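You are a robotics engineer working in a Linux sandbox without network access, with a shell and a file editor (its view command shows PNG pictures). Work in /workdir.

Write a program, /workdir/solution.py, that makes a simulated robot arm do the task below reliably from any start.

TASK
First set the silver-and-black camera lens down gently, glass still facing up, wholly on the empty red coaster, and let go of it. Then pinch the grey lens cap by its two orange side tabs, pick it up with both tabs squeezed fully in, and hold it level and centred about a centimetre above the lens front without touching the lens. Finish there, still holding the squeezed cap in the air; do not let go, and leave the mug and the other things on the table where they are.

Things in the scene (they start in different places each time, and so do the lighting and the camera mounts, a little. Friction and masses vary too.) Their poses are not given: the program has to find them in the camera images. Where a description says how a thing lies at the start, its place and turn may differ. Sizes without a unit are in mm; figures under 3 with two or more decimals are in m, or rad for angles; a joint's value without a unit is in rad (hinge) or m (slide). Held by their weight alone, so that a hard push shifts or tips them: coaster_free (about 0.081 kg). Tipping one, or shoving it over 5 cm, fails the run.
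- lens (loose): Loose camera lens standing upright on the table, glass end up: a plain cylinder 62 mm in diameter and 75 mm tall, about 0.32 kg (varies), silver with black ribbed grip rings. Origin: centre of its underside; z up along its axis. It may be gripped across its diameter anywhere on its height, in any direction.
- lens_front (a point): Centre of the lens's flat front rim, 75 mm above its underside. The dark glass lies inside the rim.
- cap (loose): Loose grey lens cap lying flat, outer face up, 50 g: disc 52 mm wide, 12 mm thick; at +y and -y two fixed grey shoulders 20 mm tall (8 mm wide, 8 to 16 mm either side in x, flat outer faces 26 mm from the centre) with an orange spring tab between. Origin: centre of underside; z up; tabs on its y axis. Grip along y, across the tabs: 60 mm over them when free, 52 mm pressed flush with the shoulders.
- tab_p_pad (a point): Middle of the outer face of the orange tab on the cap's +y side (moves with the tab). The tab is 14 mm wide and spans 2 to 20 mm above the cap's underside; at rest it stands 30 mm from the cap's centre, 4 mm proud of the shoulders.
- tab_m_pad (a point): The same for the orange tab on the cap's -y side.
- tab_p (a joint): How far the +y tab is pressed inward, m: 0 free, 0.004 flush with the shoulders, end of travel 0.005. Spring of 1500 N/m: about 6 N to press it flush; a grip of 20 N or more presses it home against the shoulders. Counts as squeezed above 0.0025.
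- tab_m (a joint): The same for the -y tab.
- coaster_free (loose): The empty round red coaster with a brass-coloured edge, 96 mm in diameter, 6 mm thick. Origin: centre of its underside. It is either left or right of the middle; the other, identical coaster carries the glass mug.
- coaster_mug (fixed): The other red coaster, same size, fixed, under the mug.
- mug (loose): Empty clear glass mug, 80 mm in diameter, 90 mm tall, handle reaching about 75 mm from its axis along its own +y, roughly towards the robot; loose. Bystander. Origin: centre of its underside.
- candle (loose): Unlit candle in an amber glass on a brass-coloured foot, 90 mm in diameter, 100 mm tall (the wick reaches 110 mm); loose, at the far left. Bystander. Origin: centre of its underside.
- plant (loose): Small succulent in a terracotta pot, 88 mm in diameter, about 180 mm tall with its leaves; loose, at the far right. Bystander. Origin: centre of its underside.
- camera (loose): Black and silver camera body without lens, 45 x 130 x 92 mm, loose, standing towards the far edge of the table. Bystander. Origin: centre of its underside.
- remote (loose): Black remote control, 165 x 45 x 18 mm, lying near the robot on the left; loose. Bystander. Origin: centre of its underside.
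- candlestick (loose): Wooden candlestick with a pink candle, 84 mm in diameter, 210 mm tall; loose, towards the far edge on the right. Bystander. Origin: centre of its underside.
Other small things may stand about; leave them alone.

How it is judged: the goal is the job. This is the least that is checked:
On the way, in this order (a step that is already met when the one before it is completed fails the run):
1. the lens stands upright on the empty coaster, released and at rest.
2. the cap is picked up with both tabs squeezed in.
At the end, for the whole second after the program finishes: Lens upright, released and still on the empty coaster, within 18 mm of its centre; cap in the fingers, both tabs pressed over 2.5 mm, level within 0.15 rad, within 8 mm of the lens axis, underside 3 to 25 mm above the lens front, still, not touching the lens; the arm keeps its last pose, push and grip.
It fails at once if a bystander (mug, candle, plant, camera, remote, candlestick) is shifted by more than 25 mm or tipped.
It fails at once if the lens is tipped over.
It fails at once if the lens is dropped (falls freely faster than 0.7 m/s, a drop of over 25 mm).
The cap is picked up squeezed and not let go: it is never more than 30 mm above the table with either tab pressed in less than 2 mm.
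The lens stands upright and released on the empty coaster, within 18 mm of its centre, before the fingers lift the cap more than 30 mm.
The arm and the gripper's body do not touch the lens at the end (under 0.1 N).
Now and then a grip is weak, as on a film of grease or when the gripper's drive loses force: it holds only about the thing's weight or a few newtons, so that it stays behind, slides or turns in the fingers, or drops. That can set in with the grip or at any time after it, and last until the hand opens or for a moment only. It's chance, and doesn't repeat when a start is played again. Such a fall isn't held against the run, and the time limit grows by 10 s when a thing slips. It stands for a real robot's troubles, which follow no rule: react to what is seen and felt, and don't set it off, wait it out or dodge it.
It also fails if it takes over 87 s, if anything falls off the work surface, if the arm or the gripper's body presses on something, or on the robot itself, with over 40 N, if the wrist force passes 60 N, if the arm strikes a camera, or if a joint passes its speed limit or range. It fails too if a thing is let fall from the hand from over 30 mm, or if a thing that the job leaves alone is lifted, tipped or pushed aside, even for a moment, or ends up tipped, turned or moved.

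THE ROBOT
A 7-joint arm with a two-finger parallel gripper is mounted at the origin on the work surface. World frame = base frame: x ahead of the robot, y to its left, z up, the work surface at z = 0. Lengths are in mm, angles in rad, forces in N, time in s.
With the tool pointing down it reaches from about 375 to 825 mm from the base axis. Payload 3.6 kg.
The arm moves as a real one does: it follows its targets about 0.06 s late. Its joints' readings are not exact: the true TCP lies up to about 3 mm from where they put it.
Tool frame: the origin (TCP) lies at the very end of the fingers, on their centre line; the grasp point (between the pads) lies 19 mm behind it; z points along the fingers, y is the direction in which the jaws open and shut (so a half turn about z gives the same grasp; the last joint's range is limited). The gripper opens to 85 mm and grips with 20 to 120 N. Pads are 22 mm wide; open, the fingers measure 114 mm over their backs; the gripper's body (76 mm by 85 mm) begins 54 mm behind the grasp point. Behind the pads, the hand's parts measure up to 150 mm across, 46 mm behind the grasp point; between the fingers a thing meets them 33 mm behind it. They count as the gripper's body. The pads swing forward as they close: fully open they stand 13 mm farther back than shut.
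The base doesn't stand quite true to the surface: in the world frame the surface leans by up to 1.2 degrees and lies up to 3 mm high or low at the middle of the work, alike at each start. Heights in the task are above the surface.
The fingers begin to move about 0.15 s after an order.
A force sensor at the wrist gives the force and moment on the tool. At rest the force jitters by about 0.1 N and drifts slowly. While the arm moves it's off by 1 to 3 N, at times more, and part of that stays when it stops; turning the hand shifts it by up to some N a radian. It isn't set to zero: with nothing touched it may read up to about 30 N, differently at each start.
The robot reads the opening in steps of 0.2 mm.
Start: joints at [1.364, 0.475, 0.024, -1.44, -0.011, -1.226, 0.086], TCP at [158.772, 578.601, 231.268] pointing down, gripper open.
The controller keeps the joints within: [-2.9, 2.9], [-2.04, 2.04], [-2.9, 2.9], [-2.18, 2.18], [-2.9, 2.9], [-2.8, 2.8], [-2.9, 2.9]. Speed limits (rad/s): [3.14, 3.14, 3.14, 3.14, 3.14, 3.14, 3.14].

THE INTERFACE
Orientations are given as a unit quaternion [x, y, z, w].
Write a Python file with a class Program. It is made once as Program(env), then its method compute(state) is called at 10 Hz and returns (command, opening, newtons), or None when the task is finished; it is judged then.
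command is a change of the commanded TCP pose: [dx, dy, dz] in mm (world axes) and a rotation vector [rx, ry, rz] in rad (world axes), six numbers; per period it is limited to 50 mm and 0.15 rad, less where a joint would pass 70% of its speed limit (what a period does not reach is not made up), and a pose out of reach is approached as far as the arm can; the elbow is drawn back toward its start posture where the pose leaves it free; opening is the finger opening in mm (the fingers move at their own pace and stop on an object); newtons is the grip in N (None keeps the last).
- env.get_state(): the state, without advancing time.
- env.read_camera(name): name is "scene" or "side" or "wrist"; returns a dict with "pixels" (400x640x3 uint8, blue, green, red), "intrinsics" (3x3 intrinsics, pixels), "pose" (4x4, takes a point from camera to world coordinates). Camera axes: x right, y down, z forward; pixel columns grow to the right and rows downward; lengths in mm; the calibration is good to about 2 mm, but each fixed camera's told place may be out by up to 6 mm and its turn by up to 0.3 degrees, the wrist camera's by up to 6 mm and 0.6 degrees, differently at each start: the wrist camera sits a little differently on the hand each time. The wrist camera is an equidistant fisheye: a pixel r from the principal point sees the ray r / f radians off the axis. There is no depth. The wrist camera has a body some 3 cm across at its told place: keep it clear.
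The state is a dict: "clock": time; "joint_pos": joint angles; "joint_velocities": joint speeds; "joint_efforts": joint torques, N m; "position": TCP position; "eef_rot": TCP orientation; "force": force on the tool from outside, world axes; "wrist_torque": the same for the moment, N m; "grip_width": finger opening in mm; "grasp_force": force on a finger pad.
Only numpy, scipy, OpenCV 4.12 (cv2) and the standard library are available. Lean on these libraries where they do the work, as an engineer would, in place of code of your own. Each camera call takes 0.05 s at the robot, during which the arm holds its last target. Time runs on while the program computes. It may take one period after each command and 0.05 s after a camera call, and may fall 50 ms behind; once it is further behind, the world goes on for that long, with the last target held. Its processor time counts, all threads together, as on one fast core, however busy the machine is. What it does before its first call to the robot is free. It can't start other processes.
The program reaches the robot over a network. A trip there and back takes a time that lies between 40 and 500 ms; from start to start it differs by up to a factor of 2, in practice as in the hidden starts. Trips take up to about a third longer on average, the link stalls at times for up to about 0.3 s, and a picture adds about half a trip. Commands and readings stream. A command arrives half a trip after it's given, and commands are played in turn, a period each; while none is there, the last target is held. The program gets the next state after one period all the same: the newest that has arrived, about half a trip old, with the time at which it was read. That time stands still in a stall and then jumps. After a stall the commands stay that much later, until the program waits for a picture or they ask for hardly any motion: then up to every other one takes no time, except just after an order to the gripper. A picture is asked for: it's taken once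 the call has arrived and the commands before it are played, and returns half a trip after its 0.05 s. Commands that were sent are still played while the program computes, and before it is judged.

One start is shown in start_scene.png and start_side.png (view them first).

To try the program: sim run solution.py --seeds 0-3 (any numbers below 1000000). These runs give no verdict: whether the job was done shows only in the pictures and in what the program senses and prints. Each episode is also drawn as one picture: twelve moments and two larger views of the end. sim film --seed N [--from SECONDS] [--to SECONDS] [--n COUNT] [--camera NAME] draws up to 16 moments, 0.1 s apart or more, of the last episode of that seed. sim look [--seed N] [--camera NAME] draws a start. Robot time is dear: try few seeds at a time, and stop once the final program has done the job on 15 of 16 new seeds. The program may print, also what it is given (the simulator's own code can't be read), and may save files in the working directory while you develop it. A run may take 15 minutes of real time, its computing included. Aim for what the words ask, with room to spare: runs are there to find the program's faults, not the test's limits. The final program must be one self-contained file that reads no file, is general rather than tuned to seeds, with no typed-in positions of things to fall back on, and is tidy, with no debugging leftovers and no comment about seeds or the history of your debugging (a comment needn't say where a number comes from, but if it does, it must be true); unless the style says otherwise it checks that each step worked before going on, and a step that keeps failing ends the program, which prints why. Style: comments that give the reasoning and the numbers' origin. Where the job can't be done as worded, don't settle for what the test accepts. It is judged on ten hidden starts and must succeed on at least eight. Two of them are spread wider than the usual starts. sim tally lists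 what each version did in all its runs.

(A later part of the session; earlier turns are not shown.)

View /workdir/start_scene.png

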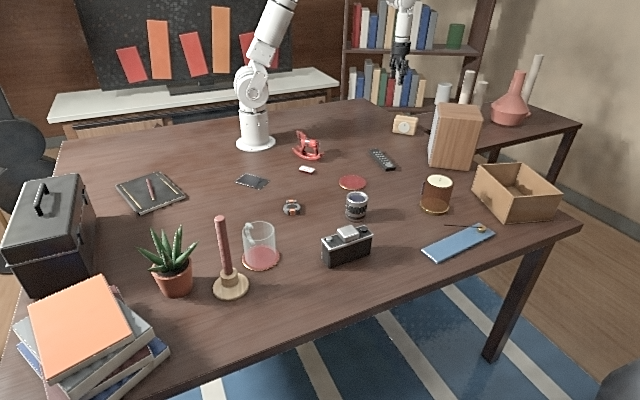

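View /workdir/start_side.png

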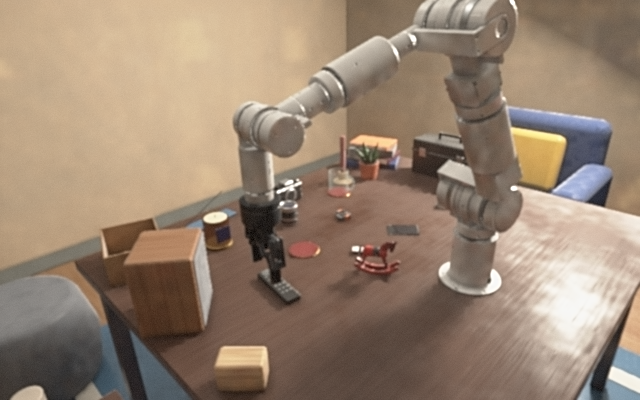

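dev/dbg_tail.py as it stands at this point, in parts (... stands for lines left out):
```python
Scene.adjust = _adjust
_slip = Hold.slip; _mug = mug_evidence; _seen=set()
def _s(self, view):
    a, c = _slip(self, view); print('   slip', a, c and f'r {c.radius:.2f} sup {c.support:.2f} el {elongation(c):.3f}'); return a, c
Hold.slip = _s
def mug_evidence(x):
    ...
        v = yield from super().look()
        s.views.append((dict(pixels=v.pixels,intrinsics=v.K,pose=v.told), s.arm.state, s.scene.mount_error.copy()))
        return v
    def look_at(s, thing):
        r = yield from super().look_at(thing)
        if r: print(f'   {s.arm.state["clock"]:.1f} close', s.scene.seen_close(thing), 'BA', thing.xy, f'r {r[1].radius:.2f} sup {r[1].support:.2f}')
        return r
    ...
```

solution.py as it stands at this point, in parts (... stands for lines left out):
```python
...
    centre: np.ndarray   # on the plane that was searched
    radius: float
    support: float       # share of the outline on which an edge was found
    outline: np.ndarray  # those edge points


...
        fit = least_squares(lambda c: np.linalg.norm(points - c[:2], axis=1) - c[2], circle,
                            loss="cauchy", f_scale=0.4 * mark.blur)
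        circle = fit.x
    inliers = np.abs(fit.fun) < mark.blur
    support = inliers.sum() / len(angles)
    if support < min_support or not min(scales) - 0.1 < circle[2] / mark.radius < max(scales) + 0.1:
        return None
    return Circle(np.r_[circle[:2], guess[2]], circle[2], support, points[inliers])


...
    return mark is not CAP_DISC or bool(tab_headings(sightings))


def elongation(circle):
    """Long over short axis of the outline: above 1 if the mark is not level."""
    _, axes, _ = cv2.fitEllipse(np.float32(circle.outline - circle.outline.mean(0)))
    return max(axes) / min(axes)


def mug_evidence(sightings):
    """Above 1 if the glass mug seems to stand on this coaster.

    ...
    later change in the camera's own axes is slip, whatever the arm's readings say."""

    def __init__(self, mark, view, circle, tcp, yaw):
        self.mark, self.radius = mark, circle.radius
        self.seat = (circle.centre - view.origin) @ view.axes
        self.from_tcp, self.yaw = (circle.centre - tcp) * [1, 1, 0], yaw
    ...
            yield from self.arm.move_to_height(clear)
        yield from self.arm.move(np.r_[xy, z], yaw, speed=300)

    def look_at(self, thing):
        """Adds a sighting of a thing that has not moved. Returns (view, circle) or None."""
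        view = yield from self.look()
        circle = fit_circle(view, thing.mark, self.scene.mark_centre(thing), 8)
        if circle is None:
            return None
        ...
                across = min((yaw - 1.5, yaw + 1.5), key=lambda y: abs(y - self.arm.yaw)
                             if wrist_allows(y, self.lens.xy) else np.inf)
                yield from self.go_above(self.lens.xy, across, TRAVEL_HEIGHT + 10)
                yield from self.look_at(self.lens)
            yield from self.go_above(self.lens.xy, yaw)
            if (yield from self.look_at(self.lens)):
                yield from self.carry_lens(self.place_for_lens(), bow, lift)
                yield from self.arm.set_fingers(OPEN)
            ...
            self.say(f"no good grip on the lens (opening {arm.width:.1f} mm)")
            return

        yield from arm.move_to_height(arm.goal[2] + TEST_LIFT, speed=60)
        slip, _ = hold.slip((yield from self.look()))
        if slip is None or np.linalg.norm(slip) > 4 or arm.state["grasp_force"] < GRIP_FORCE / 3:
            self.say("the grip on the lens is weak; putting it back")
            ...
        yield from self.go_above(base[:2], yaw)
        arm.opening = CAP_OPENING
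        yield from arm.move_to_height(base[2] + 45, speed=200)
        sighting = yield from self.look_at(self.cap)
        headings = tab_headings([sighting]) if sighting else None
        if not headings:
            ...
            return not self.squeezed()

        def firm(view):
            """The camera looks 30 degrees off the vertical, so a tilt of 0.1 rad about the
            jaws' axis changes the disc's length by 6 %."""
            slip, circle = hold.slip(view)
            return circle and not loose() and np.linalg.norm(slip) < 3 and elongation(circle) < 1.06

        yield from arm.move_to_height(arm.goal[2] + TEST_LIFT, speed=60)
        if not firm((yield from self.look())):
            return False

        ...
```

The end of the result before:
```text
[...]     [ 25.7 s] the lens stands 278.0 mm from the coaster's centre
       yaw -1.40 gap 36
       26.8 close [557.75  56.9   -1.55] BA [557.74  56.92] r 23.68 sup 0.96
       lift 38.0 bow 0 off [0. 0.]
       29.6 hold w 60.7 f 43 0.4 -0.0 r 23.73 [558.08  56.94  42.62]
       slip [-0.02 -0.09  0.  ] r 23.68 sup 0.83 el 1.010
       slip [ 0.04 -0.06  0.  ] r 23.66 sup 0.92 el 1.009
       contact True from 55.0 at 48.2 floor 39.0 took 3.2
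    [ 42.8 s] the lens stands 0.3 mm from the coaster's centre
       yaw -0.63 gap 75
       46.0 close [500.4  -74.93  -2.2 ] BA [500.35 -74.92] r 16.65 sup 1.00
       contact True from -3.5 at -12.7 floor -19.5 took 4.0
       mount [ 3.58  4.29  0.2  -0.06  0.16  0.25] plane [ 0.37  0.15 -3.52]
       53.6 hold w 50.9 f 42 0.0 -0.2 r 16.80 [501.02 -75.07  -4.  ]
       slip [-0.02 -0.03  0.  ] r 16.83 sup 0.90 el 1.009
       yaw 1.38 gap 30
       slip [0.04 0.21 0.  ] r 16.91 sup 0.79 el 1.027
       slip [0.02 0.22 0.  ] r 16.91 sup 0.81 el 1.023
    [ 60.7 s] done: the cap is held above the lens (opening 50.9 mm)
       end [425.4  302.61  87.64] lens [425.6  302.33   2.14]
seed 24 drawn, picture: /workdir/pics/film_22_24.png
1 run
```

```bash
cd /workdir; cat > dev/t7.py <<'E'
import pickle,sys,glob;sys.path.insert(0,'.')
from solution import *
np.set_printoptions(precision=3,suppress=True,linewidth=170)
def length(view,c):
    away=(c.centre-view.origin)[:2]@[1,1j]
    p=((c.outline-c.centre[:2])@[1,1j])/(away/abs(away))
    return sum(np.median(np.abs(p[s*p.real>0.8*np.abs(p)])) for s in (1,-1))
for f in sorted(glob.glob('data/r[0-9]*.pkl')):
    V=pickle.load(open(f,'rb'))[0][:-2];o=[]
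    for c,st,me in V:
        if 49<st['grip_width']<53:
            v=View(c,me);k=fit_circle(v,CAP_DISC,st['position']+[0,0,12.4],8)
            if k:o.append((length(v,k),elongation(k)))
    o=np.array(o)
    if len(o):print(f,o[0,0].round(2),o[:,0]/o[0,0],o[:,1])
E
python3 dev/t7.py
```

```text
data/r0.pkl 33.96 [1.    0.998 1.004 1.009] [1.013 1.013 1.027 1.034]
data/r10.pkl 33.6 [1.    0.999 0.987 0.996] [1.023 1.019 1.016 1.022]
data/r12.pkl 33.81 [1.    0.995 1.01  1.001 1.004 0.999] [1.045 1.044 1.046 1.04  1.02  1.018]
data/r18.pkl 33.72 [1.    0.999 0.997 0.997] [1.014 1.011 1.016 1.012]
data/r2.pkl 33.76 [1.    1.006 1.002 0.935 1.005 1.006 1.004 1.008] [1.012 1.011 1.014 1.021 1.015 1.016 1.013 1.015]
data/r20.pkl 33.88 [1.    1.    0.999 0.997] [1.023 1.028 1.023 1.023]
data/r22.pkl 33.39 [1.    0.998 1.003 1.004] [1.02  1.019 1.012 1.01 ]
data/r24.pkl 33.5 [1.    0.995 1.016 1.007] [1.005 1.006 1.024 1.025]
data/r3.pkl 33.73 [1.    0.996 1.01  1.009 1.01  1.006] [1.008 1.002 1.005 1.008 1.016 1.022]
data/r5.pkl 33.76 [1.    1.005 0.999 0.995] [1.023 1.028 1.029 1.032]
data/r6.pkl 33.53 [1.    1.004 0.999 1.003] [1.006 1.006 1.011 1.01 ]
```

```bash
cd /workdir; python3 - <<'E'
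s=open('solution.py').read()
def rep(a,b):
    global s
    assert s.count(a)==1,(s.count(a),a)
    s=s.replace(a,b)
def between(a,b,new):
    global s
    i=s.index(a);j=s.index(b,i) if b else len(s)
    s=s[:i]+new+s[j:]
between("def elongation(","def mug_evidence(",'''def apparent_length(view, circle):
    """The outline's diameter along the line of sight, which shrinks or grows with a tilt."""
    away = (circle.centre - view.origin)[:2] @ [1, 1j]
    points = (circle.outline - circle.centre[:2]) @ [1, 1j] / (away / abs(away))
    ends = (np.abs(points[side * points.real > 0.8 * np.abs(points)]) for side in (1, -1))
    return sum(np.median(end) if len(end) else circle.radius for end in ends)


''')
rep('''    inliers = np.abs(fit.fun) < mark.blur
    support = inliers.sum() / len(angles)
''','''    support = np.sum(np.abs(fit.fun) < mark.blur) / len(angles)
''')
rep("support, points[inliers])","support, points)")
rep("outline: np.ndarray  # those edge points","outline: np.ndarray  # all edge points, in world xy")
rep("self.mark, self.radius = mark, circle.radius","self.mark, self.radius, self.length = mark, circle.radius, apparent_length(view, circle)")
between('''            """The camera looks 30''',"        yield from arm.move_to_height(arm.goal[2] + TEST_LIFT, speed=60)\n        if not firm",'''            """The camera looks 30 degrees off the vertical, so a tilt of 0.1 rad about the
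            jaws' axis changes the disc's length by 6 %; changing light accounts for 2 %."""
            slip, circle = hold.slip(view)
            return (circle is not None and not loose() and np.linalg.norm(slip) < 3
                    and abs(apparent_length(view, circle) / hold.length - 1) < 0.05)

''')
rep('''    def look_at(self, thing):
''','''    def look_at(self, thing, reach):
''')
rep("self.scene.mark_centre(thing), 8)","self.scene.mark_centre(thing), reach)")
rep("yield from self.look_at(self.lens)\n","yield from self.look_at(self.lens, reach=20)\n")
rep("(yield from self.look_at(self.lens))","(yield from self.look_at(self.lens, reach=20))")
rep("self.look_at(self.cap)","self.look_at(self.cap, reach=8)")
open('solution.py','w').write(s)
t=open('dev/dbg_tail.py').read()
t=t.replace("el {elongation(c):.3f}","len {apparent_length(view,c)/self.length:.3f}").replace("look_at(s, thing)","look_at(s, thing, reach)").replace("look_at(thing)","look_at(thing, reach)")
open('dev/dbg_tail.py','w').write(t)
E
cat solution.py | head -c 29000; awk 'length>100{print FILENAME": "FNR}' solution.py
```

```bash
cd /workdir; sed -n '/^# =* The job/,$p' solution.py
```

```text
"""Stand the lens on the empty coaster, then hold its cap, squeezed, a centimetre above it.

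Only the wrist camera is used: plant and candlestick can hide things from the fixed ones.
  1. Three pictures from above find lens, cap, coasters and whatever stands in the hand's
     way. Seeing the same things with the hand at different turns also gives the camera's
     true mount and the table's lean.
  2. The lens is carried low, set down by touch, released and looked at again.
  3. The fingertips feel for the table beside the cap, pinch the tabs and carry the cap over
     the lens; the last aim comes from one picture that shows both.
Every grip is watched (finger opening, and the thing's place in the picture). What slips is
put down, found again and gripped anew.

Units: mm, rad, N, s. "Yaw" is the heading of the tool's x axis, where the camera sits.
"""
from dataclasses import dataclass
from typing import Callable

import cv2
import numpy as np
from scipy import ndimage
from scipy.optimize import least_squares
from scipy.spatial.transform import Rotation

cv2.setNumThreads(1)  # all threads' time is charged, so more of them gain nothing

# ---- Sizes from the task description (mm) ----
LENS_RADIUS, LENS_HEIGHT = 31.0, 75.0
COASTER_RADIUS, COASTER_HEIGHT = 48.0, 6.0
MUG_RADIUS, MUG_HEIGHT, MUG_HANDLE = 40.0, 90.0, 75.0
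CAP_SQUEEZED, CAP_HEIGHT = 52.0, 20.0

# The part of the table that is searched: the arm's reach ahead of it, on a 2 mm grid.
AREA_CENTRE, AREA_HALF, AREA_STEP = np.array([600.0, 0.0]), (260.0, 520.0), 2.0
FINGER_ROW = 250  # the fingers show below this row of the wrist picture


# ======================================== Seeing ========================================

class View:
    """A wrist picture. Everything is measured on copies rectified onto level planes,
    where the round things on the table are true circles of known size."""

    def __init__(self, shot, mount_error):
        self.pixels, self.K, self.told = shot["pixels"], shot["intrinsics"], shot["pose"]
        self.correct(mount_error)

    def correct(self, mount_error):
        """Applies the mount's error: a shift and a rotation vector in the camera's axes."""
        self.origin = self.told[:3, 3] + self.told[:3, :3] @ mount_error[:3]
        self.axes = self.told[:3, :3] @ Rotation.from_rotvec(mount_error[3:]).as_matrix()

    def rectify(self, centre, half, step):
        """Returns the picture on the level plane through centre, the pixels' world xy, and
        the mask of pixels that are in the picture and cannot show a finger."""
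        nx, ny = np.round(np.broadcast_to(half, 2) / step).astype(int)
        grid = np.moveaxis(np.mgrid[-nx:nx + 1, -ny:ny + 1, 0:1][..., 0], 0, -1) * step
        p = ((grid + (centre - self.origin)) @ self.axes).astype(np.float32)
        off_axis = np.hypot(p[..., 0], p[..., 1]) + 1e-6
        scale = np.arctan2(off_axis, p[..., 2]) / off_axis  # equidistant fisheye
        u = np.float32(self.K[0, 2] + self.K[0, 0] * scale * p[..., 0])
        v = np.float32(self.K[1, 2] + self.K[1, 1] * scale * p[..., 1])
        image = cv2.remap(self.pixels, u, v, cv2.INTER_LINEAR, borderMode=cv2.BORDER_REPLICATE)
        seen = (u >= 0) & (u < self.pixels.shape[1]) & (v >= 0) & (v < FINGER_ROW)
        return image.astype(np.float32), grid[..., :2] + centre[:2], seen

    def ray_to(self, point):
        """Unit ray in the camera's axes: it stays valid when the mount is corrected."""
        ray = (point - self.origin) @ self.axes
        return ray / np.linalg.norm(ray)

    def point_on(self, ray, height):
        direction = self.axes @ ray
        return self.origin + direction * (height - self.origin[2]) / direction[2]


def shares(image):
    """Blue, green and red as shares of their sum, which shadows hardly change."""
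    return np.moveaxis(image / (image.sum(-1, keepdims=True) + 10.0), -1, 0)


def ramp(value, low, high):
    return np.clip((value - low) / (high - low), 0.0, 1.0)


def redness(image):
    """High on the coasters' crimson; low on brown wood, terracotta and orange."""
    b, g, r = shares(image)
    return np.minimum(r - g, r - 3 * g + 2 * b)


def blueness(image):
    b, _, r = shares(image)
    return ramp(b - r, 0.0, 0.06)


def orangeness(image):
    """High where the picture is much warmer than the wood in it, yet not crimson."""
    b, g, r = np.moveaxis(image, -1, 0)
    return ramp(r - b - np.percentile(r - b, 70), 15, 35) * ramp(g - b, 10, 20)


def greyness(image):
    b, _, r = shares(image)
    return ramp(np.abs(r - b), 0.07, 0.03)


def ring_mean(feature, inner, outer):
    """Mean of a search-grid map over a ring about each cell (a disc if inner is 0)."""
    n = int(outer / AREA_STEP)
    distance = np.hypot(*np.mgrid[-n:n + 1, -n:n + 1]) * AREA_STEP
    kernel = np.float32((distance >= inner) & (distance <= outer))
    return cv2.filter2D(feature, -1, kernel / kernel.sum())


@dataclass(frozen=True)
class Mark:
    """A level circle by which a thing is found."""
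    radius: float
    height: float      # above the thing's underside
    blur: float        # how far a good edge point may lie from the circle
    likeness: Callable  # search-grid picture -> 0..1, peaking at the circle's centre
    edge: Callable     # picture -> a map, in grey levels, that rises outward across the circle


# Radii, the glass's recess and the colour limits were read off wrist pictures.
GLASS = Mark(23.8, 70.0, 1.0,
             lambda im: ring_mean(blueness(im), 0, 20) - ring_mean(blueness(im), 30, 42),
             lambda im: 2.0 * im[..., 2] - 1.2 * im[..., 0])
CAP_DISC = Mark(17.0, 12.0, 1.0,
                lambda im: ring_mean(greyness(im), 0, 20)
                * ramp(ring_mean(orangeness(im), 20, 32), 0.0, 0.1),
                lambda im: im[..., 1])
COASTER_TOP = Mark(46.5, COASTER_HEIGHT, 2.0,
                   lambda im: ring_mean(ramp(redness(im), 0.04, 0.10), 0, 44)
                   - ring_mean(ramp(redness(im), 0.04, 0.10), 52, 64),
                   lambda im: -400.0 * redness(im))


@dataclass
class Circle:
    centre: np.ndarray   # on the plane that was searched
    radius: float
    support: float       # share of the outline on which an edge was found
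    outline: np.ndarray  # all edge points, in world xy


def fit_circle(view, mark, guess, reach, scales=(1.0,), min_support=0.55):
    """Finds the mark's outline within reach of guess, or returns None.

    Edge directions vote for the centre; then the edge is located along 72 spokes and a
    circle is fitted with a loss that ignores glints and hidden parts."""
    step = 0.5
    image, xy, _ = view.rectify(guess, mark.radius * max(scales) + reach + 6, step)
    level = cv2.GaussianBlur(mark.edge(image), (0, 0), mark.blur)
    gx, gy = np.gradient(level, step)
    strength = np.hypot(gx, gy) + 4.0  # weak gradients (noise, wood grain) get a weak vote
    near = np.linalg.norm(xy - guess[:2], axis=-1) <= reach
    best = (-np.inf,)
    for radius in mark.radius * np.asarray(scales):
        n = int((radius + 2) / step)
        dx, dy = np.mgrid[-n:n + 1, -n:n + 1] * step
        distance = np.hypot(dx, dy) + 1e-6
        ring = np.abs(distance - radius) < 1.0
        votes = sum(cv2.filter2D(g / strength, -1, np.float32(ring * d / distance / ring.sum()))
                    for g, d in ((gx, dx), (gy, dy)))
        peak = np.unravel_index(np.argmax(np.where(near, votes, -1)), votes.shape)
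        if votes[peak] > best[0]:
            best = (votes[peak], np.r_[xy[peak], radius])
    circle = best[1]

    angles = np.linspace(0, 2 * np.pi, 72, endpoint=False)
    spokes = np.c_[np.cos(angles), np.sin(angles)]
    for window in (2.5 * mark.blur, 2.0 * mark.blur):
        radii = circle[2] + np.arange(-window, window + 0.01, 0.125)
        cells = (circle[:2] + spokes[:, None] * radii[:, None] - xy[0, 0]) / step
        at = np.moveaxis(cells, -1, 0)
        slope = (ndimage.map_coordinates(gx, at, order=1) * spokes[:, :1]
                 + ndimage.map_coordinates(gy, at, order=1) * spokes[:, 1:])
        peak = slope.argmax(1)
        found = (slope.max(1) > 3.0 / mark.blur) & (peak > 0) & (peak < len(radii) - 1)
        if found.mean() < min_support:
            return None
        points = (circle[:2] + spokes * radii[peak, None])[found]
        fit = least_squares(lambda c: np.linalg.norm(points - c[:2], axis=1) - c[2], circle,
                            loss="cauchy", f_scale=0.4 * mark.blur)
        circle = fit.x
    support = np.sum(np.abs(fit.fun) < mark.blur) / len(angles)
    if support < min_support or not min(scales) - 0.1 < circle[2] / mark.radius < max(scales) + 0.1:
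        return None
    return Circle(np.r_[circle[:2], guess[2]], circle[2], support, points)


def search(views, mark, height):
    """Searches the table for a mark at a height. Returns the candidates, best first, each
    a list of (view, circle)."""
    maps, seen = [], []
    for view in views:
        image, xy, mask = view.rectify(np.r_[AREA_CENTRE, height], AREA_HALF, AREA_STEP)
        maps.append(mark.likeness(image) * mask)
        seen.append(mask)
    # Before calibration the views disagree by up to a centimetre, so peaks are widened.
    total = sum(cv2.dilate(m, np.ones((7, 7))) for m in maps) / np.sqrt(np.maximum(sum(seen), 1))
    candidates = []
    while total.max() > 0.15 and len(candidates) < 4:
        distance = np.linalg.norm(xy - xy.reshape(-1, 2)[total.argmax()], axis=-1)
        total[distance < mark.radius + 40] = 0
        sightings = []
        for view, likeness in zip(views, maps):
            local = np.where(distance < 25, likeness, 0)
            if local.max() > 0.15:
                circle = fit_circle(view, mark, np.r_[xy.reshape(-1, 2)[local.argmax()], height], 10)
                if circle:
                    sightings.append((view, circle))
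        candidates.append(sightings)
    return sorted(filter(None, candidates), key=lambda s: -sum(c.support for _, c in s))


def tab_direction(view, centre):
    """Heading of the line through the cap's two tabs, or None unless both are seen.
    centre is that of the cap's disc mark."""
    tops = centre + [0, 0, CAP_HEIGHT - CAP_DISC.height]
    image, xy, _ = view.rectify(tops, 38, 0.5)
    offset = (xy - centre[:2]) @ [1, 1j]
    # The tabs' tops are brighter than their sides, which an oblique view also shows.
    weight = orangeness(image) * (np.abs(np.abs(offset) - 25) < 10) * image[..., 1] ** 4
    axis = np.exp(0.5j * np.angle(np.sum(weight * offset ** 2)))
    tabs = []
    for side in (axis, -axis):
        tab = weight * (np.abs(offset - 25 * side) < 11)
        if np.count_nonzero(tab) < 160:  # 40 mm2, a third of a tab's top
            return None
        tabs.append(np.average(offset, weights=tab))
    return np.angle(tabs[0] - tabs[1])


def tab_headings(sightings):
    """The tabs' heading from each sighting that shows them, the nearest first."""
    nearest = sorted(sightings, key=lambda s: np.linalg.norm(s[1].centre - s[0].origin))
    headings = (tab_direction(view, circle.centre) for view, circle in nearest)
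    return [heading for heading in headings if heading is not None]


def plausible(mark, sightings):
    """A dark disc on grey is the cap only if it has its tabs."""
    return mark is not CAP_DISC or bool(tab_headings(sightings))


def apparent_length(view, circle):
    """The outline's diameter along the line of sight, which shrinks or grows with a tilt."""
    away = (circle.centre - view.origin)[:2] @ [1, 1j]
    points = (circle.outline - circle.centre[:2]) @ [1, 1j] / (away / abs(away))
    ends = (np.abs(points[side * points.real > 0.8 * np.abs(points)]) for side in (1, -1))
    return sum(np.median(end) if len(end) else circle.radius for end in ends)


def mug_evidence(sightings):
    """Above 1 if the glass mug seems to stand on this coaster.

    Two cues are multiplied, as a shadow can fake the first and wood grain the second: the
    mug draws edges across the even red, and its rim is a pale ring 90 mm higher up."""
    edges, rims = [], []
    ring = np.float32(np.abs(np.hypot(*np.mgrid[-42:43, -42:43]) - (MUG_RADIUS - 1.5)) < 1.5)
    for view, circle in sightings:
        image, xy, _ = view.rectify(circle.centre, COASTER_RADIUS, 1.0)
        inside = np.linalg.norm(xy - circle.centre[:2], axis=-1) < COASTER_RADIUS - 6
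        green = cv2.GaussianBlur(np.log(image[..., 1] + 10), (0, 0), 1.2)
        edges.append(np.percentile(np.hypot(*np.gradient(green))[inside], 90))

        image, _, _ = view.rectify(circle.centre + [0, 0, MUG_HEIGHT], 48, 1.0)
        blue = np.log(image[..., 0] + 10)
        ridge = cv2.GaussianBlur(blue, (0, 0), 1.0) - cv2.GaussianBlur(blue, (0, 0), 3.0)
        rims.append(cv2.matchTemplate(np.clip(ridge / 0.03, -1, 1), ring / ring.sum(),
                                      cv2.TM_CCORR).max())
    # Each divisor lies between the values recorded for bare coasters and for the mug.
    return float(np.sqrt(min(np.mean(edges) / 0.014, 1.5) * max(np.mean(rims) / 0.5, 0.0)))


def bare_table(image, seen):
    """True where a rectified picture shows wood, be it shaded or under mild glare."""
    b, g, r = shares(image)
    warmth, hue = r - b, (g - b) / np.maximum(r - b, 1e-3)
    usual_warmth, usual_hue = np.median(warmth[seen]), np.median(hue[seen])
    return (seen & (warmth > 0.3 * usual_warmth) & (warmth < usual_warmth + 0.06)
            & (np.abs(hue - usual_hue) < 0.17))


# =================================== Model of the table ===================================

class Thing:
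    """One resting place of a thing, and the rays along which its mark was seen there."""

    def __init__(self, mark, sightings, stands_at=0.0):
        self.mark, self.stands_at = mark, stands_at  # its underside's height above the table
        self.xy = np.mean([circle.centre[:2] for _, circle in sightings], axis=0)
        self.rays = []
        for sighting in sightings:
            self.add(*sighting)

    def add(self, view, circle):
        """Keeps the ray to the circle, and the range that follows from its apparent size."""
        distance = np.linalg.norm(circle.centre - view.origin) * self.mark.radius / circle.radius
        self.rays.append((view, view.ray_to(circle.centre), distance))


class Scene:
    """Joint estimate of the camera's mount, the table's plane and where the things are."""

    # Prior spreads, about half the limits in the task description.
    MOUNT_SPREAD = np.array([3.0, 3.0, 3.0, 0.006, 0.006, 0.006])
    PLANE_SPREAD = np.array([0.012, 0.012, 2.5])

    def __init__(self):
        self.mount_error = np.zeros(6)
        self.plane = np.zeros(3)  # slopes in x and y, height at AREA_CENTRE
        self.things = []
        self.touches = []  # points at which the fingertips met the table
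        self.rises = []    # (from, to, how much higher the table was felt to be there)

    def add(self, mark, sightings, stands_at=0.0):
        self.things.append(Thing(mark, sightings, stands_at))
        return self.things[-1]

    def table(self, xy):
        return (xy[..., :2] - AREA_CENTRE) @ self.plane[:2] + self.plane[2]

    def underside(self, thing):
        return np.r_[thing.xy, self.table(thing.xy) + thing.stands_at]

    def mark_centre(self, thing):
        return self.underside(thing) + [0, 0, thing.mark.height]

    def adjust(self):
        """Bundle adjustment: every ray should pass through its mark's centre."""
        index, above, blur, told, rays, ranges = map(np.array, zip(*[
            (i, thing.stands_at + thing.mark.height, thing.mark.blur, view.told, ray, distance)
            for i, thing in enumerate(self.things) for view, ray, distance in thing.rays]))
        # A ray misses by the arm's own error plus about half a pixel at its range. The range
        # is good to 1 mm from 150 mm away, but blur soon spoils it farther off.
        sideways = blur * (0.3 + 0.002 * ranges)
        lengthways = blur * (ranges / 150) ** 3
        touches = np.reshape(self.touches, (-1, 3))

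        def misses(x):
            self.mount_error, self.plane = x[:6], x[6:9]
            xy = x[9:].reshape(-1, 2)[index]
            origins = told[:, :3, 3] + told[:, :3, :3] @ x[:3]
            directions = np.einsum("nij,nj->ni", told[:, :3, :3],
                                   Rotation.from_rotvec(x[3:6]).apply(rays))
            to_marks = np.c_[xy, self.table(xy) + above] - origins
            return np.r_[(np.cross(directions, to_marks) / sideways[:, None]).ravel(),
                         (np.linalg.norm(to_marks, axis=1) - ranges) / lengthways,
                         (self.table(touches) - touches[:, 2]) / 0.3,
                         [(self.table(b) - self.table(a) - dz) / 0.7 for a, b, dz in self.rises],
                         x[:6] / self.MOUNT_SPREAD, x[6:9] / self.PLANE_SPREAD]

        start = np.concatenate([self.mount_error, self.plane] + [t.xy for t in self.things])
        x = least_squares(misses, start, loss="soft_l1", f_scale=2.0, x_scale="jac", ftol=1e-5).x
        self.mount_error, self.plane = x[:6], x[6:9]
        for thing, xy in zip(self.things, x[9:].reshape(-1, 2)):
            thing.xy = xy
            for view, *_ in thing.rays:
                view.correct(self.mount_error)

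    def seen_close(self, thing):
        """Underside as the latest picture has it. The arm's error changes from place to
        place, so a picture taken right there is the best one to aim by."""
        view, ray, _ = thing.rays[-1]
        return view.point_on(ray, self.mark_centre(thing)[2]) - [0, 0, thing.mark.height]


class Room:
    """Free space above the table: a point is free if some picture shows bare wood behind it."""

    LEVELS = np.arange(40.0, 220.0, 30.0)  # up to the candlestick's 210 mm
    STEP = 4.0
    # The hand as upright cylinders: tool x, tool y, radius, height of the bottom above the TCP.
    HAND = np.array([[0, 0, 31, -45],                    # a carried lens
                     [0, 45, 15, 5], [0, -45, 15, 5],    # open fingers
                     [0, 55, 22, 55], [0, -55, 22, 55],  # their linkage, 150 mm across
                     [0, 0, 50, 70],                     # gripper body
                     [81, -4, 22, 120]], float)          # camera, with its mount's error

    def __init__(self, views, lens_xy, cap_xy, coaster_xy, mug_xy):
        # The job's own things are no obstacles: discs (xy, height, radius) that cover them.
        own = [(lens_xy, z, 42) for z in (0, 38, 75)] + [(cap_xy, 10, 42), (coaster_xy, 6, 60)]
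        slices = []
        for level in self.LEVELS:
            free, seen = False, 0
            for view in views:
                image, xy, mask = view.rectify(np.r_[AREA_CENTRE, level], AREA_HALF, self.STEP)
                # Eroded, lest views that disagree a little carve away thin things.
                free = free | ndimage.binary_erosion(bare_table(image, mask), border_value=1)
                for centre, z, radius in own:
                    eye = view.origin
                    behind = eye[:2] + (xy - eye[:2]) * (eye[2] - z) / (eye[2] - level)
                    free |= mask & (np.linalg.norm(behind - centre, axis=-1) < radius)
                seen = seen + ndimage.binary_erosion(mask, border_value=1)
            # One view alone cannot tell flat from tall: there, what stands on the level below
            # is taken to go on upward. Of the lowest level only the far side, where the tall
            # things are, is assumed to be occupied.
            below = slices[-1] if slices else xy[..., 0] > AREA_CENTRE[0]
            slices.append(ndimage.binary_opening(~free & ((seen > 1) | below)))
        # The hand comes from above, so overhanging leaves count on the levels below too.
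        slices = np.logical_or.accumulate(slices[::-1])[::-1]
        if mug_xy is not None:
            # Glass is too clear to show up. Its handle points roughly at the robot.
            around = (xy - mug_xy) @ [1, 1j]
            handle_side = np.abs(np.angle(around / (-mug_xy @ [1, 1j]))) < 1.1
            slices[self.LEVELS < MUG_HEIGHT + 15] |= (
                np.abs(around) < np.where(handle_side, MUG_HANDLE, MUG_RADIUS) + 4)
        self.distance = [ndimage.distance_transform_edt(~solid) * self.STEP for solid in slices]
        self.corner = xy[0, 0]

    def gap(self, points, yaw):
        """Least sideways gap between the hand and an obstacle with the TCP at the points."""
        points, gaps = np.reshape(points, (-1, 3)), [np.inf]
        for x, y, radius, bottom in self.HAND:
            cells = (points[:, :2] + turned(yaw, x, y)[:2] - self.corner) / self.STEP
            levels = np.maximum(np.digitize(points[:, 2] + bottom, np.r_[self.LEVELS, 225]) - 1, 0)
            gaps += [ndimage.map_coordinates(self.distance[level], cell[:, None], order=0,
                                             mode="nearest")[0] - radius
                     for cell, level in zip(cells, levels) if level < len(self.LEVELS)]
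        return min(gaps)


class Hold:
    """Where a thing's mark sat when it was gripped. Camera and fingers move as one, so any
    later change in the camera's own axes is slip, whatever the arm's readings say."""

    def __init__(self, mark, view, circle, tcp, yaw):
        self.mark, self.radius, self.length = mark, circle.radius, apparent_length(view, circle)
        self.seat = (circle.centre - view.origin) @ view.axes
        self.from_tcp, self.yaw = (circle.centre - tcp) * [1, 1, 0], yaw

    def offset(self, yaw):
        """The level vector from the TCP to the thing's axis."""
        return Rotation.from_euler("z", yaw - self.yaw).apply(self.from_tcp)

    def slip(self, view):
        """Returns the mark's shift (world axes) and outline, or None twice if it is gone.
        A mark that has slid down looks smaller, which tells that shift from a level one."""
        seat = view.origin + view.axes @ self.seat
        circle = fit_circle(view, self.mark, seat, 20, np.arange(0.8, 1.03, 0.05), 0.45)
        if circle is None:
            return None, None
        if np.linalg.norm(circle.centre - seat) < 1.5:  # too little for the size to tell more
            return circle.centre - seat, circle
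        centre = view.origin + (circle.centre - view.origin) * self.radius / circle.radius
        return centre - seat, circle


# ======================================== Moving ========================================

PERIOD = 0.1
GRIP_FORCE = 40.0  # twice what presses the tabs home; holds the 3 N lens many times over
OPEN = 85.0


class GiveUp(Exception):
    """A step has failed for good."""


def turned(yaw, x, y):
    """The level world vector that is (x, y) along the axes of a tool pointing down."""
    return np.array([x * np.cos(yaw) + y * np.sin(yaw), x * np.sin(yaw) - y * np.cos(yaw), 0.0])


def pointing_down(yaw):
    return Rotation.from_euler("xz", [np.pi, yaw])


def arc(start, end, bow, shares):
    """Points at shares (0..1) of a way whose middle lies bow to the left of the straight line."""
    left = np.cross([0, 0, 1], end - start)
    left /= max(np.linalg.norm(left), 1e-9)
    return start + np.outer(shares, end - start) + np.outer(4 * bow * shares * (1 - shares), left)


def wrist_allows(yaw, point):
    """The last joint stands at about (bearing from the base - yaw); its range is 2.9 rad."""
    return abs(np.arctan2(point[1], point[0]) - yaw) < 2.5


def setback(opening):
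    """How far the fingertips stand behind the TCP. They swing on a parallel linkage; this
    arc, of 57.5 mm radius, gives the stated 13 mm when fully open."""
    return 57.2 - np.sqrt(57.5 ** 2 - (opening / 2 - 5.7) ** 2)


class Arm:
    """Motions, as generators that yield one command per period."""

    def __init__(self, state):
        self.state = state
        self.goal = self.position
        x_axis = Rotation.from_quat(state["eef_rot"]).apply([1, 0, 0])
        self.yaw = np.arctan2(x_axis[1], x_axis[0])
        self.opening = OPEN

    @property
    def position(self):
        return np.array(self.state["position"], float)

    @property
    def width(self):
        return self.state["grip_width"]

    def command(self, shift=(0, 0, 0), turn=(0, 0, 0)):
        return np.r_[shift, turn], self.opening, GRIP_FORCE

    def turn_error(self):
        actual = Rotation.from_quat(self.state["eef_rot"])
        return (pointing_down(self.yaw) * actual.inv()).as_rotvec()

    def move(self, goal, yaw=None, speed=400.0, stop_if=None, bow=0.0):
        """Moves along a line or an arc, with smooth ends. Returns False if stop_if cut it short."""
        turn = 0.0 if yaw is None else yaw - self.yaw
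        length = np.hypot(np.linalg.norm(goal - self.goal), 2.5 * bow)
        # Steady speed between two ramps of at most 0.7 m/s2; 1.2 rad/s keeps within the
        # 0.15 rad allowed per period.
        cruise = max(length / speed, abs(turn) / 1.2, PERIOD)
        ramps = max(min(speed, np.sqrt(700 * length)) / 700, min(abs(turn), 0.4), 0.3)
        rate = np.convolve(*(np.ones(int(np.ceil(t / PERIOD))) for t in (cruise, ramps)))
        done = np.r_[0, np.cumsum(rate) / rate.sum()]
        for shift, share in zip(np.diff(arc(self.goal, goal, bow, done), axis=0), np.diff(done)):
            if stop_if and stop_if():
                return False
            self.goal, self.yaw = self.goal + shift, self.yaw + share * turn
            yield self.command(shift, (0, 0, share * turn))
        return True

    def move_to_height(self, z, speed=400.0, stop_if=None):
        return (yield from self.move(np.r_[self.goal[:2], z], speed=speed, stop_if=stop_if))

    def settle(self):
        """Waits until the late readings show the TCP at rest at its goal.

        Joint speeds are no guide, as the elbow keeps drifting back to its posture. The TCP
        overshoots by up to 3 mm for about a second; pictures come with their own pose and
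        need not wait for that."""
        for waited in range(20):
            clock, before = self.state["clock"], self.position
            yield self.command()
            passed = self.state["clock"] - clock  # zero while the link stalls
            if (waited >= 3 and np.linalg.norm(self.position - before) < 15 * passed
                    and np.linalg.norm(self.goal - self.position) < 4.5
                    and np.linalg.norm(self.turn_error()) < 0.02):
                return
        yield from self.trim()

    def trim(self):
        """Commands are increments, so what the arm at rest is short of must be sent anew."""
        shift, turn = self.goal - self.position, self.turn_error()
        if np.linalg.norm(shift) > 25:
            raise GiveUp(f"the arm does not reach {self.goal.round()}")
        steps = int(max(np.linalg.norm(shift) / 5, np.linalg.norm(turn) / 0.05)) + 1
        for _ in range(steps):
            yield self.command(shift / steps, turn / steps)

    def set_fingers(self, opening, expected=None):
        """Moves the fingers and waits until they stand; expected is the width of a thing
        between them. Returns whether they came to that width."""
        self.opening, start = opening, self.width
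        expected = opening if expected is None else expected
        for _ in range(25):
            clock, width = self.state["clock"], self.width
            yield self.command()
            under_way = abs(self.width - start) > 2 or abs(start - expected) <= 2
            if under_way and self.state["clock"] > clock and abs(self.width - width) < 0.3:
                break
        return abs(self.width - expected) < 2.5

    def lower_to_contact(self, floor):
        """Creeps down until something bears, at most to floor. Returns whether it did.

        Readings come up to half a second late and contact is stiff (measured: 10 N/mm), so
        the target never leads the reading by more than 1.2 mm. That bounds the force at
        about 12 N however the link stalls."""
        yield from self.settle()
        start, sent, bearing = self.position[2], 0.0, 0
        forces = [self.state["force"][2]]
        while bearing < 2 and start - sent > floor and len(forces) < 200:
            step = np.clip(1.2 - (sent - (start - self.position[2])), 0.0, 0.5)
            sent += step
            yield self.command((0, 0, -step))
            forces.append(self.state["force"][2])
            bearing = bearing + 1 if forces[-1] - np.median(forces[:3]) > 2.5 else 0
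        # Take back the lead, all but 0.2 mm, so that what is held just rests.
        lead = sent - (start - self.position[2]) - 0.2 if bearing else 0.0
        self.goal = np.r_[self.goal[:2], start - sent + lead]
        yield self.command((0, 0, lead))
        return bearing > 0


# ======================================== The job ========================================

# TCP places, at yaw 0, from each of which the fisheye takes in most of the search area.
SURVEY = np.array([(545.0, 250.0, 370.0), (545.0, 0.0, 370.0), (545.0, -250.0, 370.solution.py: 211
solution.py: 702
solution.py: 704
solution.py: 731
solution.py: 846
```

```text
# ======================================== The job ========================================

# TCP places, at yaw 0, from each of which the fisheye takes in most of the search area.
SURVEY = np.array([(545.0, 250.0, 370.0), (545.0, 0.0, 370.0), (545.0, -250.0, 370.0)])
TRAVEL_HEIGHT = 125.0  # the fingertips pass over lens (81), mug (96) and candle (110)
LENS_GRIP = 44.0       # TCP above its underside: 25 mm of pad on it, linkage above the mug
LENS_LIFT = 38.0       # clears the 20 mm cap, and a lens that slips is not dragged along
CARRY_SPEED = 70.0     # slow: a lens that is let fall at 200 mm/s topples
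TEST_LIFT = 10.0       # enough to see a grip fail, too little for a fall to do harm
CAP_OPENING = 72.0     # 6 mm to spare beside either tab
CAP_GRIP = 3.0         # fingertips above its underside: the pads cover the tabs (2 to 20 mm)
HOVER = 11.0           # "about a centimetre", erring away from the lens
ATTEMPTS = 4


class Program:
    def __init__(self, env):
        self.env = env
        self.arm = Arm(env.get_state())
        self.scene = Scene()
        self.lens = self.cap = self.coaster = self.room = None
        self.tab_heading = None
        self.steps = self.job()

    def compute(self, state):
        self.arm.state = state
        try:
            return next(self.steps, None)
        except GiveUp as reason:
            self.say(f"giving up: {reason}")
            return None

    def say(self, text):
        print(f"[{self.arm.state['clock']:5.1f} s] {text}")

    def job(self):
        yield from self.survey()
        yield from self.put_lens_on_coaster()
        yield from self.hold_cap_over_lens()

    # ---- Looking ----

    def look(self):
        yield from self.arm.settle()
        view = View(self.env.read_camera("wrist"), self.scene.mount_error)
        self.arm.state = self.env.get_state()
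        return view

    def survey(self):
        arm, scene = self.arm, self.scene
        yield from arm.move_to_height(arm.goal[2] + 60)  # up before passing unknown things
        views = []
        # A second round, from other places, gets past glare and sees nearer the base.
        for places in (SURVEY, SURVEY[::-1] * [1, 0.7, 1] - [80, 0, 0]):
            for place in places:
                yield from arm.move(place, 0.0, speed=450)
                views.append((yield from self.look()))
            lenses = search(views, GLASS, GLASS.height)
            caps = [s for s in search(views, CAP_DISC, CAP_DISC.height) if plausible(CAP_DISC, s)]
            coasters = sorted(search(views, COASTER_TOP, COASTER_HEIGHT)[:2], key=mug_evidence)
            evidence = [mug_evidence(sightings) for sightings in coasters]
            bare = coasters and (evidence[0] < 1 or evidence[-1] > 1.3 * evidence[0])
            missing = [name for name, found in
                       (("lens", lenses), ("cap", caps), ("empty coaster", bare)) if not found]
            if not missing:
                break
        else:
            raise GiveUp("cannot find the " + " or the ".join(missing))
        self.lens = scene.add(GLASS, lenses[0])
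        self.cap = scene.add(CAP_DISC, caps[0])
        self.coaster = scene.add(COASTER_TOP, coasters[0])
        self.tab_heading = tab_headings(caps[0])[0]
        mug_xy = Thing(COASTER_TOP, coasters[1]).xy if len(coasters) == 2 else None
        # The first reading, from which the goal was counted, is a millimetre or two off.
        yield from arm.settle()
        yield from arm.trim()
        scene.adjust()
        self.room = Room(views, self.lens.xy, self.cap.xy, self.coaster.xy, mug_xy)
        self.say(f"lens at {self.lens.xy.round()}, cap at {self.cap.xy.round()}, "
                 f"empty coaster at {self.coaster.xy.round()}")

    def go_above(self, xy, yaw, height=TRAVEL_HEIGHT):
        """Goes up first if need be, so that the way across is never below travel height."""
        z = self.scene.table(xy) + height
        clear = min(z, self.scene.table(self.arm.goal) + TRAVEL_HEIGHT)
        if self.arm.goal[2] < clear - 3:
            yield from self.arm.move_to_height(clear)
        yield from self.arm.move(np.r_[xy, z], yaw, speed=300)

    def look_at(self, thing, reach):
        """Adds a sighting of a thing that has not moved. Returns (view, circle) or None."""
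        view = yield from self.look()
        circle = fit_circle(view, thing.mark, self.scene.mark_centre(thing), reach)
        if circle is None:
            return None
        thing.add(view, circle)
        self.scene.adjust()
        return view, circle

    def find_released(self, name, mark, level_at):
        """Rises and finds a thing that has left the hand: right below or, failing that,
        anywhere. level_at(xy) is the height of what it would stand on there."""
        arm, scene = self.arm, self.scene
        for _ in range(2):
            xy = arm.goal[:2]
            yield from self.go_above(xy, arm.yaw)
            view = yield from self.look()
            circle = fit_circle(view, mark, np.r_[xy, scene.table(xy) + level_at(xy) + mark.height], 20)
            if circle and plausible(mark, [(view, circle)]):
                return scene.add(mark, [(view, circle)], level_at(circle.centre[:2])), (view, circle)
            xy = yield from self.search_from_above(name, mark, {0.0, level_at(self.lens.xy)})
            yield from self.go_above(xy, arm.yaw)
        raise GiveUp(f"the {name} cannot be made out from close by")

    def search_from_above(self, name, mark, levels):
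        for xy, yaw in [(self.arm.goal[:2], self.arm.yaw)] + [(p[:2], 0.0) for p in SURVEY]:
            yield from self.go_above(xy, yaw, height=280)
            view = yield from self.look()
            for level in sorted(levels):
                for sightings in search([view], mark, self.scene.table(xy) + level + mark.height):
                    if plausible(mark, sightings):
                        return sightings[0][1].centre[:2]
        raise GiveUp(f"the {name} is no longer seen the right way up")

    def choose_yaw(self, options, points_for):
        """The yaw with most room (45 mm is plenty); a radian of turning is worth 4 mm.
        points_for(yaw) gives the TCP's places."""
        def merit(yaw):
            return min(self.room.gap(points_for(yaw), yaw), 45) - 4 * abs(yaw - self.arm.yaw)
        return max((yaw for yaw in options
                    if all(wrist_allows(yaw, point) for point in points_for(yaw))), key=merit)

    def take_hold(self, mark, grip_height):
        """Notes how a thing just gripped, grip_height above its underside, sits in the hand."""
        view = yield from self.look()
        tcp = self.arm.position
        circle = fit_circle(view, mark, tcp + [0, 0, mark.height - grip_height], 8, min_support=0.45)
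        return circle and Hold(mark, view, circle, tcp, self.arm.yaw)

    # ---- The lens ----

    def place_for_lens(self):
        """The coaster's centre, or up to 10 of the spare 17 mm off it if the hand would
        otherwise brush the lens while it takes a cap that lies close by."""
        along = np.array([np.cos(self.tab_heading), np.sin(self.tab_heading)])
        away = self.coaster.xy - self.cap.xy
        away -= along * np.clip(away @ along, -50, 50)  # the hand: 20 mm about a 100 mm line
        lacking = 8 - (np.linalg.norm(away) - 20 - LENS_RADIUS)
        return self.coaster.xy + away / np.linalg.norm(away) * np.clip(lacking, 0, 10)

    def plan_carry(self):
        """Returns the hand's yaw, and the bow and height of the lens's way to the coaster.

        A lens that slips onto the cap topples, so the way bends round the cap where there
        is room. Only if no low way is free does it lead over the obstacles."""
        ends = [self.scene.underside(self.lens) + [0, 0, LENS_GRIP],
                self.scene.mark_centre(self.coaster) + [0, 0, LENS_GRIP]]
        yaw = self.choose_yaw(np.arange(-2.8, 2.9, 0.2), lambda _: ends)
        options = []
        for bow in np.arange(-150, 151, 15):
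            way = arc(*ends, bow, np.linspace(0.1, 0.9, 17)) + [0, 0, LENS_LIFT]
            reach = np.linalg.norm(way[:, :2], axis=1)
            if self.room.gap(way, yaw) > 5 and (bow == 0 or 400 < reach.min() < reach.max() < 780):
                # 80 mm between the centres leaves 20 mm between the lens and the tabs.
                past_cap = np.linalg.norm(way[:, :2] - self.cap.xy, axis=1).min()
                options.append((min(past_cap, 80) - 0.05 * abs(bow), bow))
        return (yaw, max(options)[1], LENS_LIFT) if options else (yaw, 0.0, TRAVEL_HEIGHT)

    def put_lens_on_coaster(self):
        scene = self.scene

        def level_at(xy):
            return COASTER_HEIGHT * (np.linalg.norm(xy - self.coaster.xy) < COASTER_RADIUS)

        for attempt in range(ATTEMPTS):
            yaw, bow, lift = self.plan_carry()
            if attempt == 0:
                # A quarter turn on the spot shows the camera's offset from the tool's axis.
                across = min((yaw - 1.5, yaw + 1.5), key=lambda y: abs(y - self.arm.yaw)
                             if wrist_allows(y, self.lens.xy) else np.inf)
                yield from self.go_above(self.lens.xy, across, TRAVEL_HEIGHT + 10)
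                yield from self.look_at(self.lens, reach=20)
            yield from self.go_above(self.lens.xy, yaw)
            if (yield from self.look_at(self.lens, reach=20)):
                yield from self.carry_lens(self.place_for_lens(), bow, lift)
                yield from self.arm.set_fingers(OPEN)

            self.lens, _ = yield from self.find_released("lens", GLASS, level_at)
            off_centre = np.linalg.norm(scene.seen_close(self.lens)[:2] - self.coaster.xy)
            self.say(f"the lens stands {off_centre:.1f} mm from the coaster's centre")
            if off_centre < 14:  # wholly on it up to 17 mm
                return
        raise GiveUp("could not get the lens onto the coaster")

    def carry_lens(self, place, bow, lift):
        """One try at moving the lens. However it goes, the hand may be opened afterwards."""
        arm, scene = self.arm, self.scene

        def dropped():
            return arm.width < 2 * LENS_RADIUS - 6

        start = scene.seen_close(self.lens)
        yield from arm.move(start + [0, 0, LENS_GRIP], speed=120)
        yield from arm.settle()
        gripped = yield from arm.set_fingers(0.0, expected=2 * LENS_RADIUS)
        hold = yield from self.take_hold(GLASS, LENS_GRIP)
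        if not (gripped and hold):
            self.say(f"no good grip on the lens (opening {arm.width:.1f} mm)")
            return

        yield from arm.move_to_height(arm.goal[2] + TEST_LIFT, speed=60)
        slip, _ = hold.slip((yield from self.look()))
        if slip is None or np.linalg.norm(slip) > 4 or arm.state["grasp_force"] < GRIP_FORCE / 3:
            self.say("the grip on the lens is weak; putting it back")
            target = start
        else:
            target = np.r_[place, scene.table(place) + COASTER_HEIGHT]
            z = max(start[2], scene.table(place)) + LENS_GRIP + lift
            above = np.r_[place, z] - hold.offset(arm.yaw)
            yield from arm.move_to_height(z, speed=70, stop_if=dropped)
            if (yield from arm.move(above, speed=CARRY_SPEED, stop_if=dropped, bow=bow)):
                slip, _ = hold.slip((yield from self.look()))

        # Go briskly to 6 mm short of contact. If it is not known how low the lens hangs,
        # assume the worst: at the pads' very ends.
        slip = np.array([0, 0, -25.0]) if slip is None else slip
        contact = target - hold.offset(arm.yaw) - slip * [1, 1, 0] + [0, 0, LENS_GRIP]
        near = np.r_[contact[:2], min(contact[2] - min(slip[2], 0) + 6, arm.goal[2])]
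        yield from arm.move(near, speed=50, stop_if=dropped)
        if dropped():
            self.say("the lens has slipped out of the hand")
        elif not (yield from arm.lower_to_contact(contact[2] - 10)):
            self.say("no contact felt; the lens must have slid up between the fingers")
        elif np.linalg.norm(slip) < 1:
            # Two places of the table have now been felt through the same lens.
            rise = arm.goal[2] - (start[2] + LENS_GRIP) - (target[2] - scene.table(target))
            scene.rises.append((start, target, rise + self.lens.stands_at))

    # ---- The cap ----

    def hold_cap_over_lens(self):
        def level_at(xy):
            """A cap that fell from over the lens may be lying on it."""
            on_lens = np.linalg.norm(xy - self.lens.xy) < LENS_RADIUS
            return (COASTER_HEIGHT + LENS_HEIGHT) * on_lens

        home = self.cap.xy  # a place known to be free, should the cap have to be put down
        for _ in range(ATTEMPTS):
            if (yield from self.pinch_cap()):
                home, pick_yaw = home if self.cap.stands_at else self.cap.xy, self.arm.yaw
                if (yield from self.carry_cap()):
                    self.say(f"done: the cap is held above the lens (opening {self.arm.width:.1f} mm)")
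                    return
                self.say(f"the grip on the cap has failed (opening {self.arm.width:.1f} mm)")
                yield from self.put_cap_down(home, pick_yaw)
            yield from self.arm.set_fingers(CAP_OPENING)
            self.cap, sighting = yield from self.find_released("cap", CAP_DISC, level_at)
            self.tab_heading = tab_headings([sighting])[0]
        raise GiveUp("could not hold the cap squeezed above the lens")

    def pinch_cap(self):
        """Closes the fingers on the tabs. Returns whether both went fully in."""
        arm, scene = self.arm, self.scene
        base = scene.underside(self.cap)
        options = self.tab_heading + np.pi / 2 + np.pi * np.arange(-3, 3)  # jaws along the tabs
        yaw = self.choose_yaw(options, lambda _: [base])
        yield from self.go_above(base[:2], yaw)
        arm.opening = CAP_OPENING
        yield from arm.move_to_height(base[2] + 45, speed=200)
        sighting = yield from self.look_at(self.cap, reach=8)
        headings = tab_headings([sighting]) if sighting else None
        if not headings:
            self.say("the cap is not where it was seen")
            return False
        yaw += (headings[0] - yaw) % np.pi - np.pi / 2
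        base = scene.seen_close(self.cap)
        yield from arm.move(np.r_[base[:2], base[2] + 32], yaw)

        tips_down = base[2] - setback(CAP_OPENING)  # TCP height with the open tips at its base
        yield from arm.move_to_height(tips_down + 7, speed=50)
        if not scene.touches:
            # Pictures cannot tell a high table from a low camera; one touch does.
            if not (yield from arm.lower_to_contact(tips_down - 9)):
                self.say("the table was not felt beside the cap")
                return False
            scene.touches.append(arm.goal + [0, 0, setback(CAP_OPENING)])
            scene.adjust()
            base = scene.underside(self.cap)
        yield from arm.move_to_height(base[2] + CAP_GRIP - setback(CAP_SQUEEZED))
        yield from arm.settle()
        yield from arm.set_fingers(0.0, expected=CAP_SQUEEZED)
        if not self.squeezed():
            self.say(f"the tabs are not pressed in (opening {arm.width:.1f} mm)")
        return self.squeezed()

    def squeezed(self):
        """With the tabs flush the opening reads 51 mm, as the pads give a little."""
        return CAP_SQUEEZED - 2.5 < self.arm.width < CAP_SQUEEZED + 1.0

    def carry_cap(self):
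        """Brings the pinched cap over the lens. Returns whether it is there, firmly held."""
        arm, scene = self.arm, self.scene
        grip_height = CAP_GRIP - setback(CAP_SQUEEZED)  # of the TCP above the cap's underside
        hold = yield from self.take_hold(CAP_DISC, grip_height)
        if not hold:
            return False

        def loose():
            return not self.squeezed()

        def firm(view):
            """The camera looks 30 degrees off the vertical, so a tilt of 0.1 rad about the
            jaws' axis changes the disc's length by 6 %; changing light accounts for 2 %."""
            slip, circle = hold.slip(view)
            return (circle is not None and not loose() and np.linalg.norm(slip) < 3
                    and abs(apparent_length(view, circle) / hold.length - 1) < 0.05)

        yield from arm.move_to_height(arm.goal[2] + TEST_LIFT, speed=60)
        if not firm((yield from self.look())):
            return False

        # From 40 mm behind the lens's axis the camera sees its glass past the cap.
        front = scene.seen_close(self.lens) + [0, 0, LENS_HEIGHT]
        yaw = self.choose_yaw(arm.yaw + np.arange(-4, 4.1, 0.25), lambda y: [
            front + [0, 0, HOVER], front + [0, 0, 25] - turned(y, 40, 0)])
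        behind = front + [0, 0, 25] - turned(yaw, 40, 0)
        yield from arm.move_to_height(behind[2], speed=200, stop_if=loose)
        if not (yield from arm.move(behind, yaw, speed=300, stop_if=loose)):
            return False
        view = yield from self.look()
        if not firm(view):
            return False
        glass = fit_circle(view, GLASS, scene.mark_centre(self.lens), 15)
        if glass:
            front[:2] = glass.centre[:2]
        else:
            self.say("the lens is not made out; aiming by the last look at it")

        hover = front - hold.offset(yaw) + [0, 0, HOVER + grip_height]
        if not ((yield from arm.move(hover + [0, 0, 10], speed=100, stop_if=loose))
                and (yield from arm.move(hover, speed=40, stop_if=loose))):
            return False
        yield from arm.settle()  # with the picture's own wait, long enough to stand quite still
        return firm((yield from self.look()))

    def put_cap_down(self, home, yaw):
        arm, table = self.arm, self.scene.table(home)

        def gone():
            return arm.width < CAP_SQUEEZED - 8

        if gone():
            return
        if np.linalg.norm(arm.goal[:2] - home) > 10:
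            z = self.scene.underside(self.lens)[2] + LENS_HEIGHT + 25
            yield from arm.move_to_height(z, stop_if=gone)
            yield from arm.move(np.r_[home, z], yaw, speed=300, stop_if=gone)
        # A cap that has slid or turned may hang some 15 mm lower than it was gripped.
        yield from arm.move_to_height(min(table + 15, arm.goal[2]), speed=150, stop_if=gone)
        if not gone():
            yield from arm.lower_to_contact(table - 2)
```

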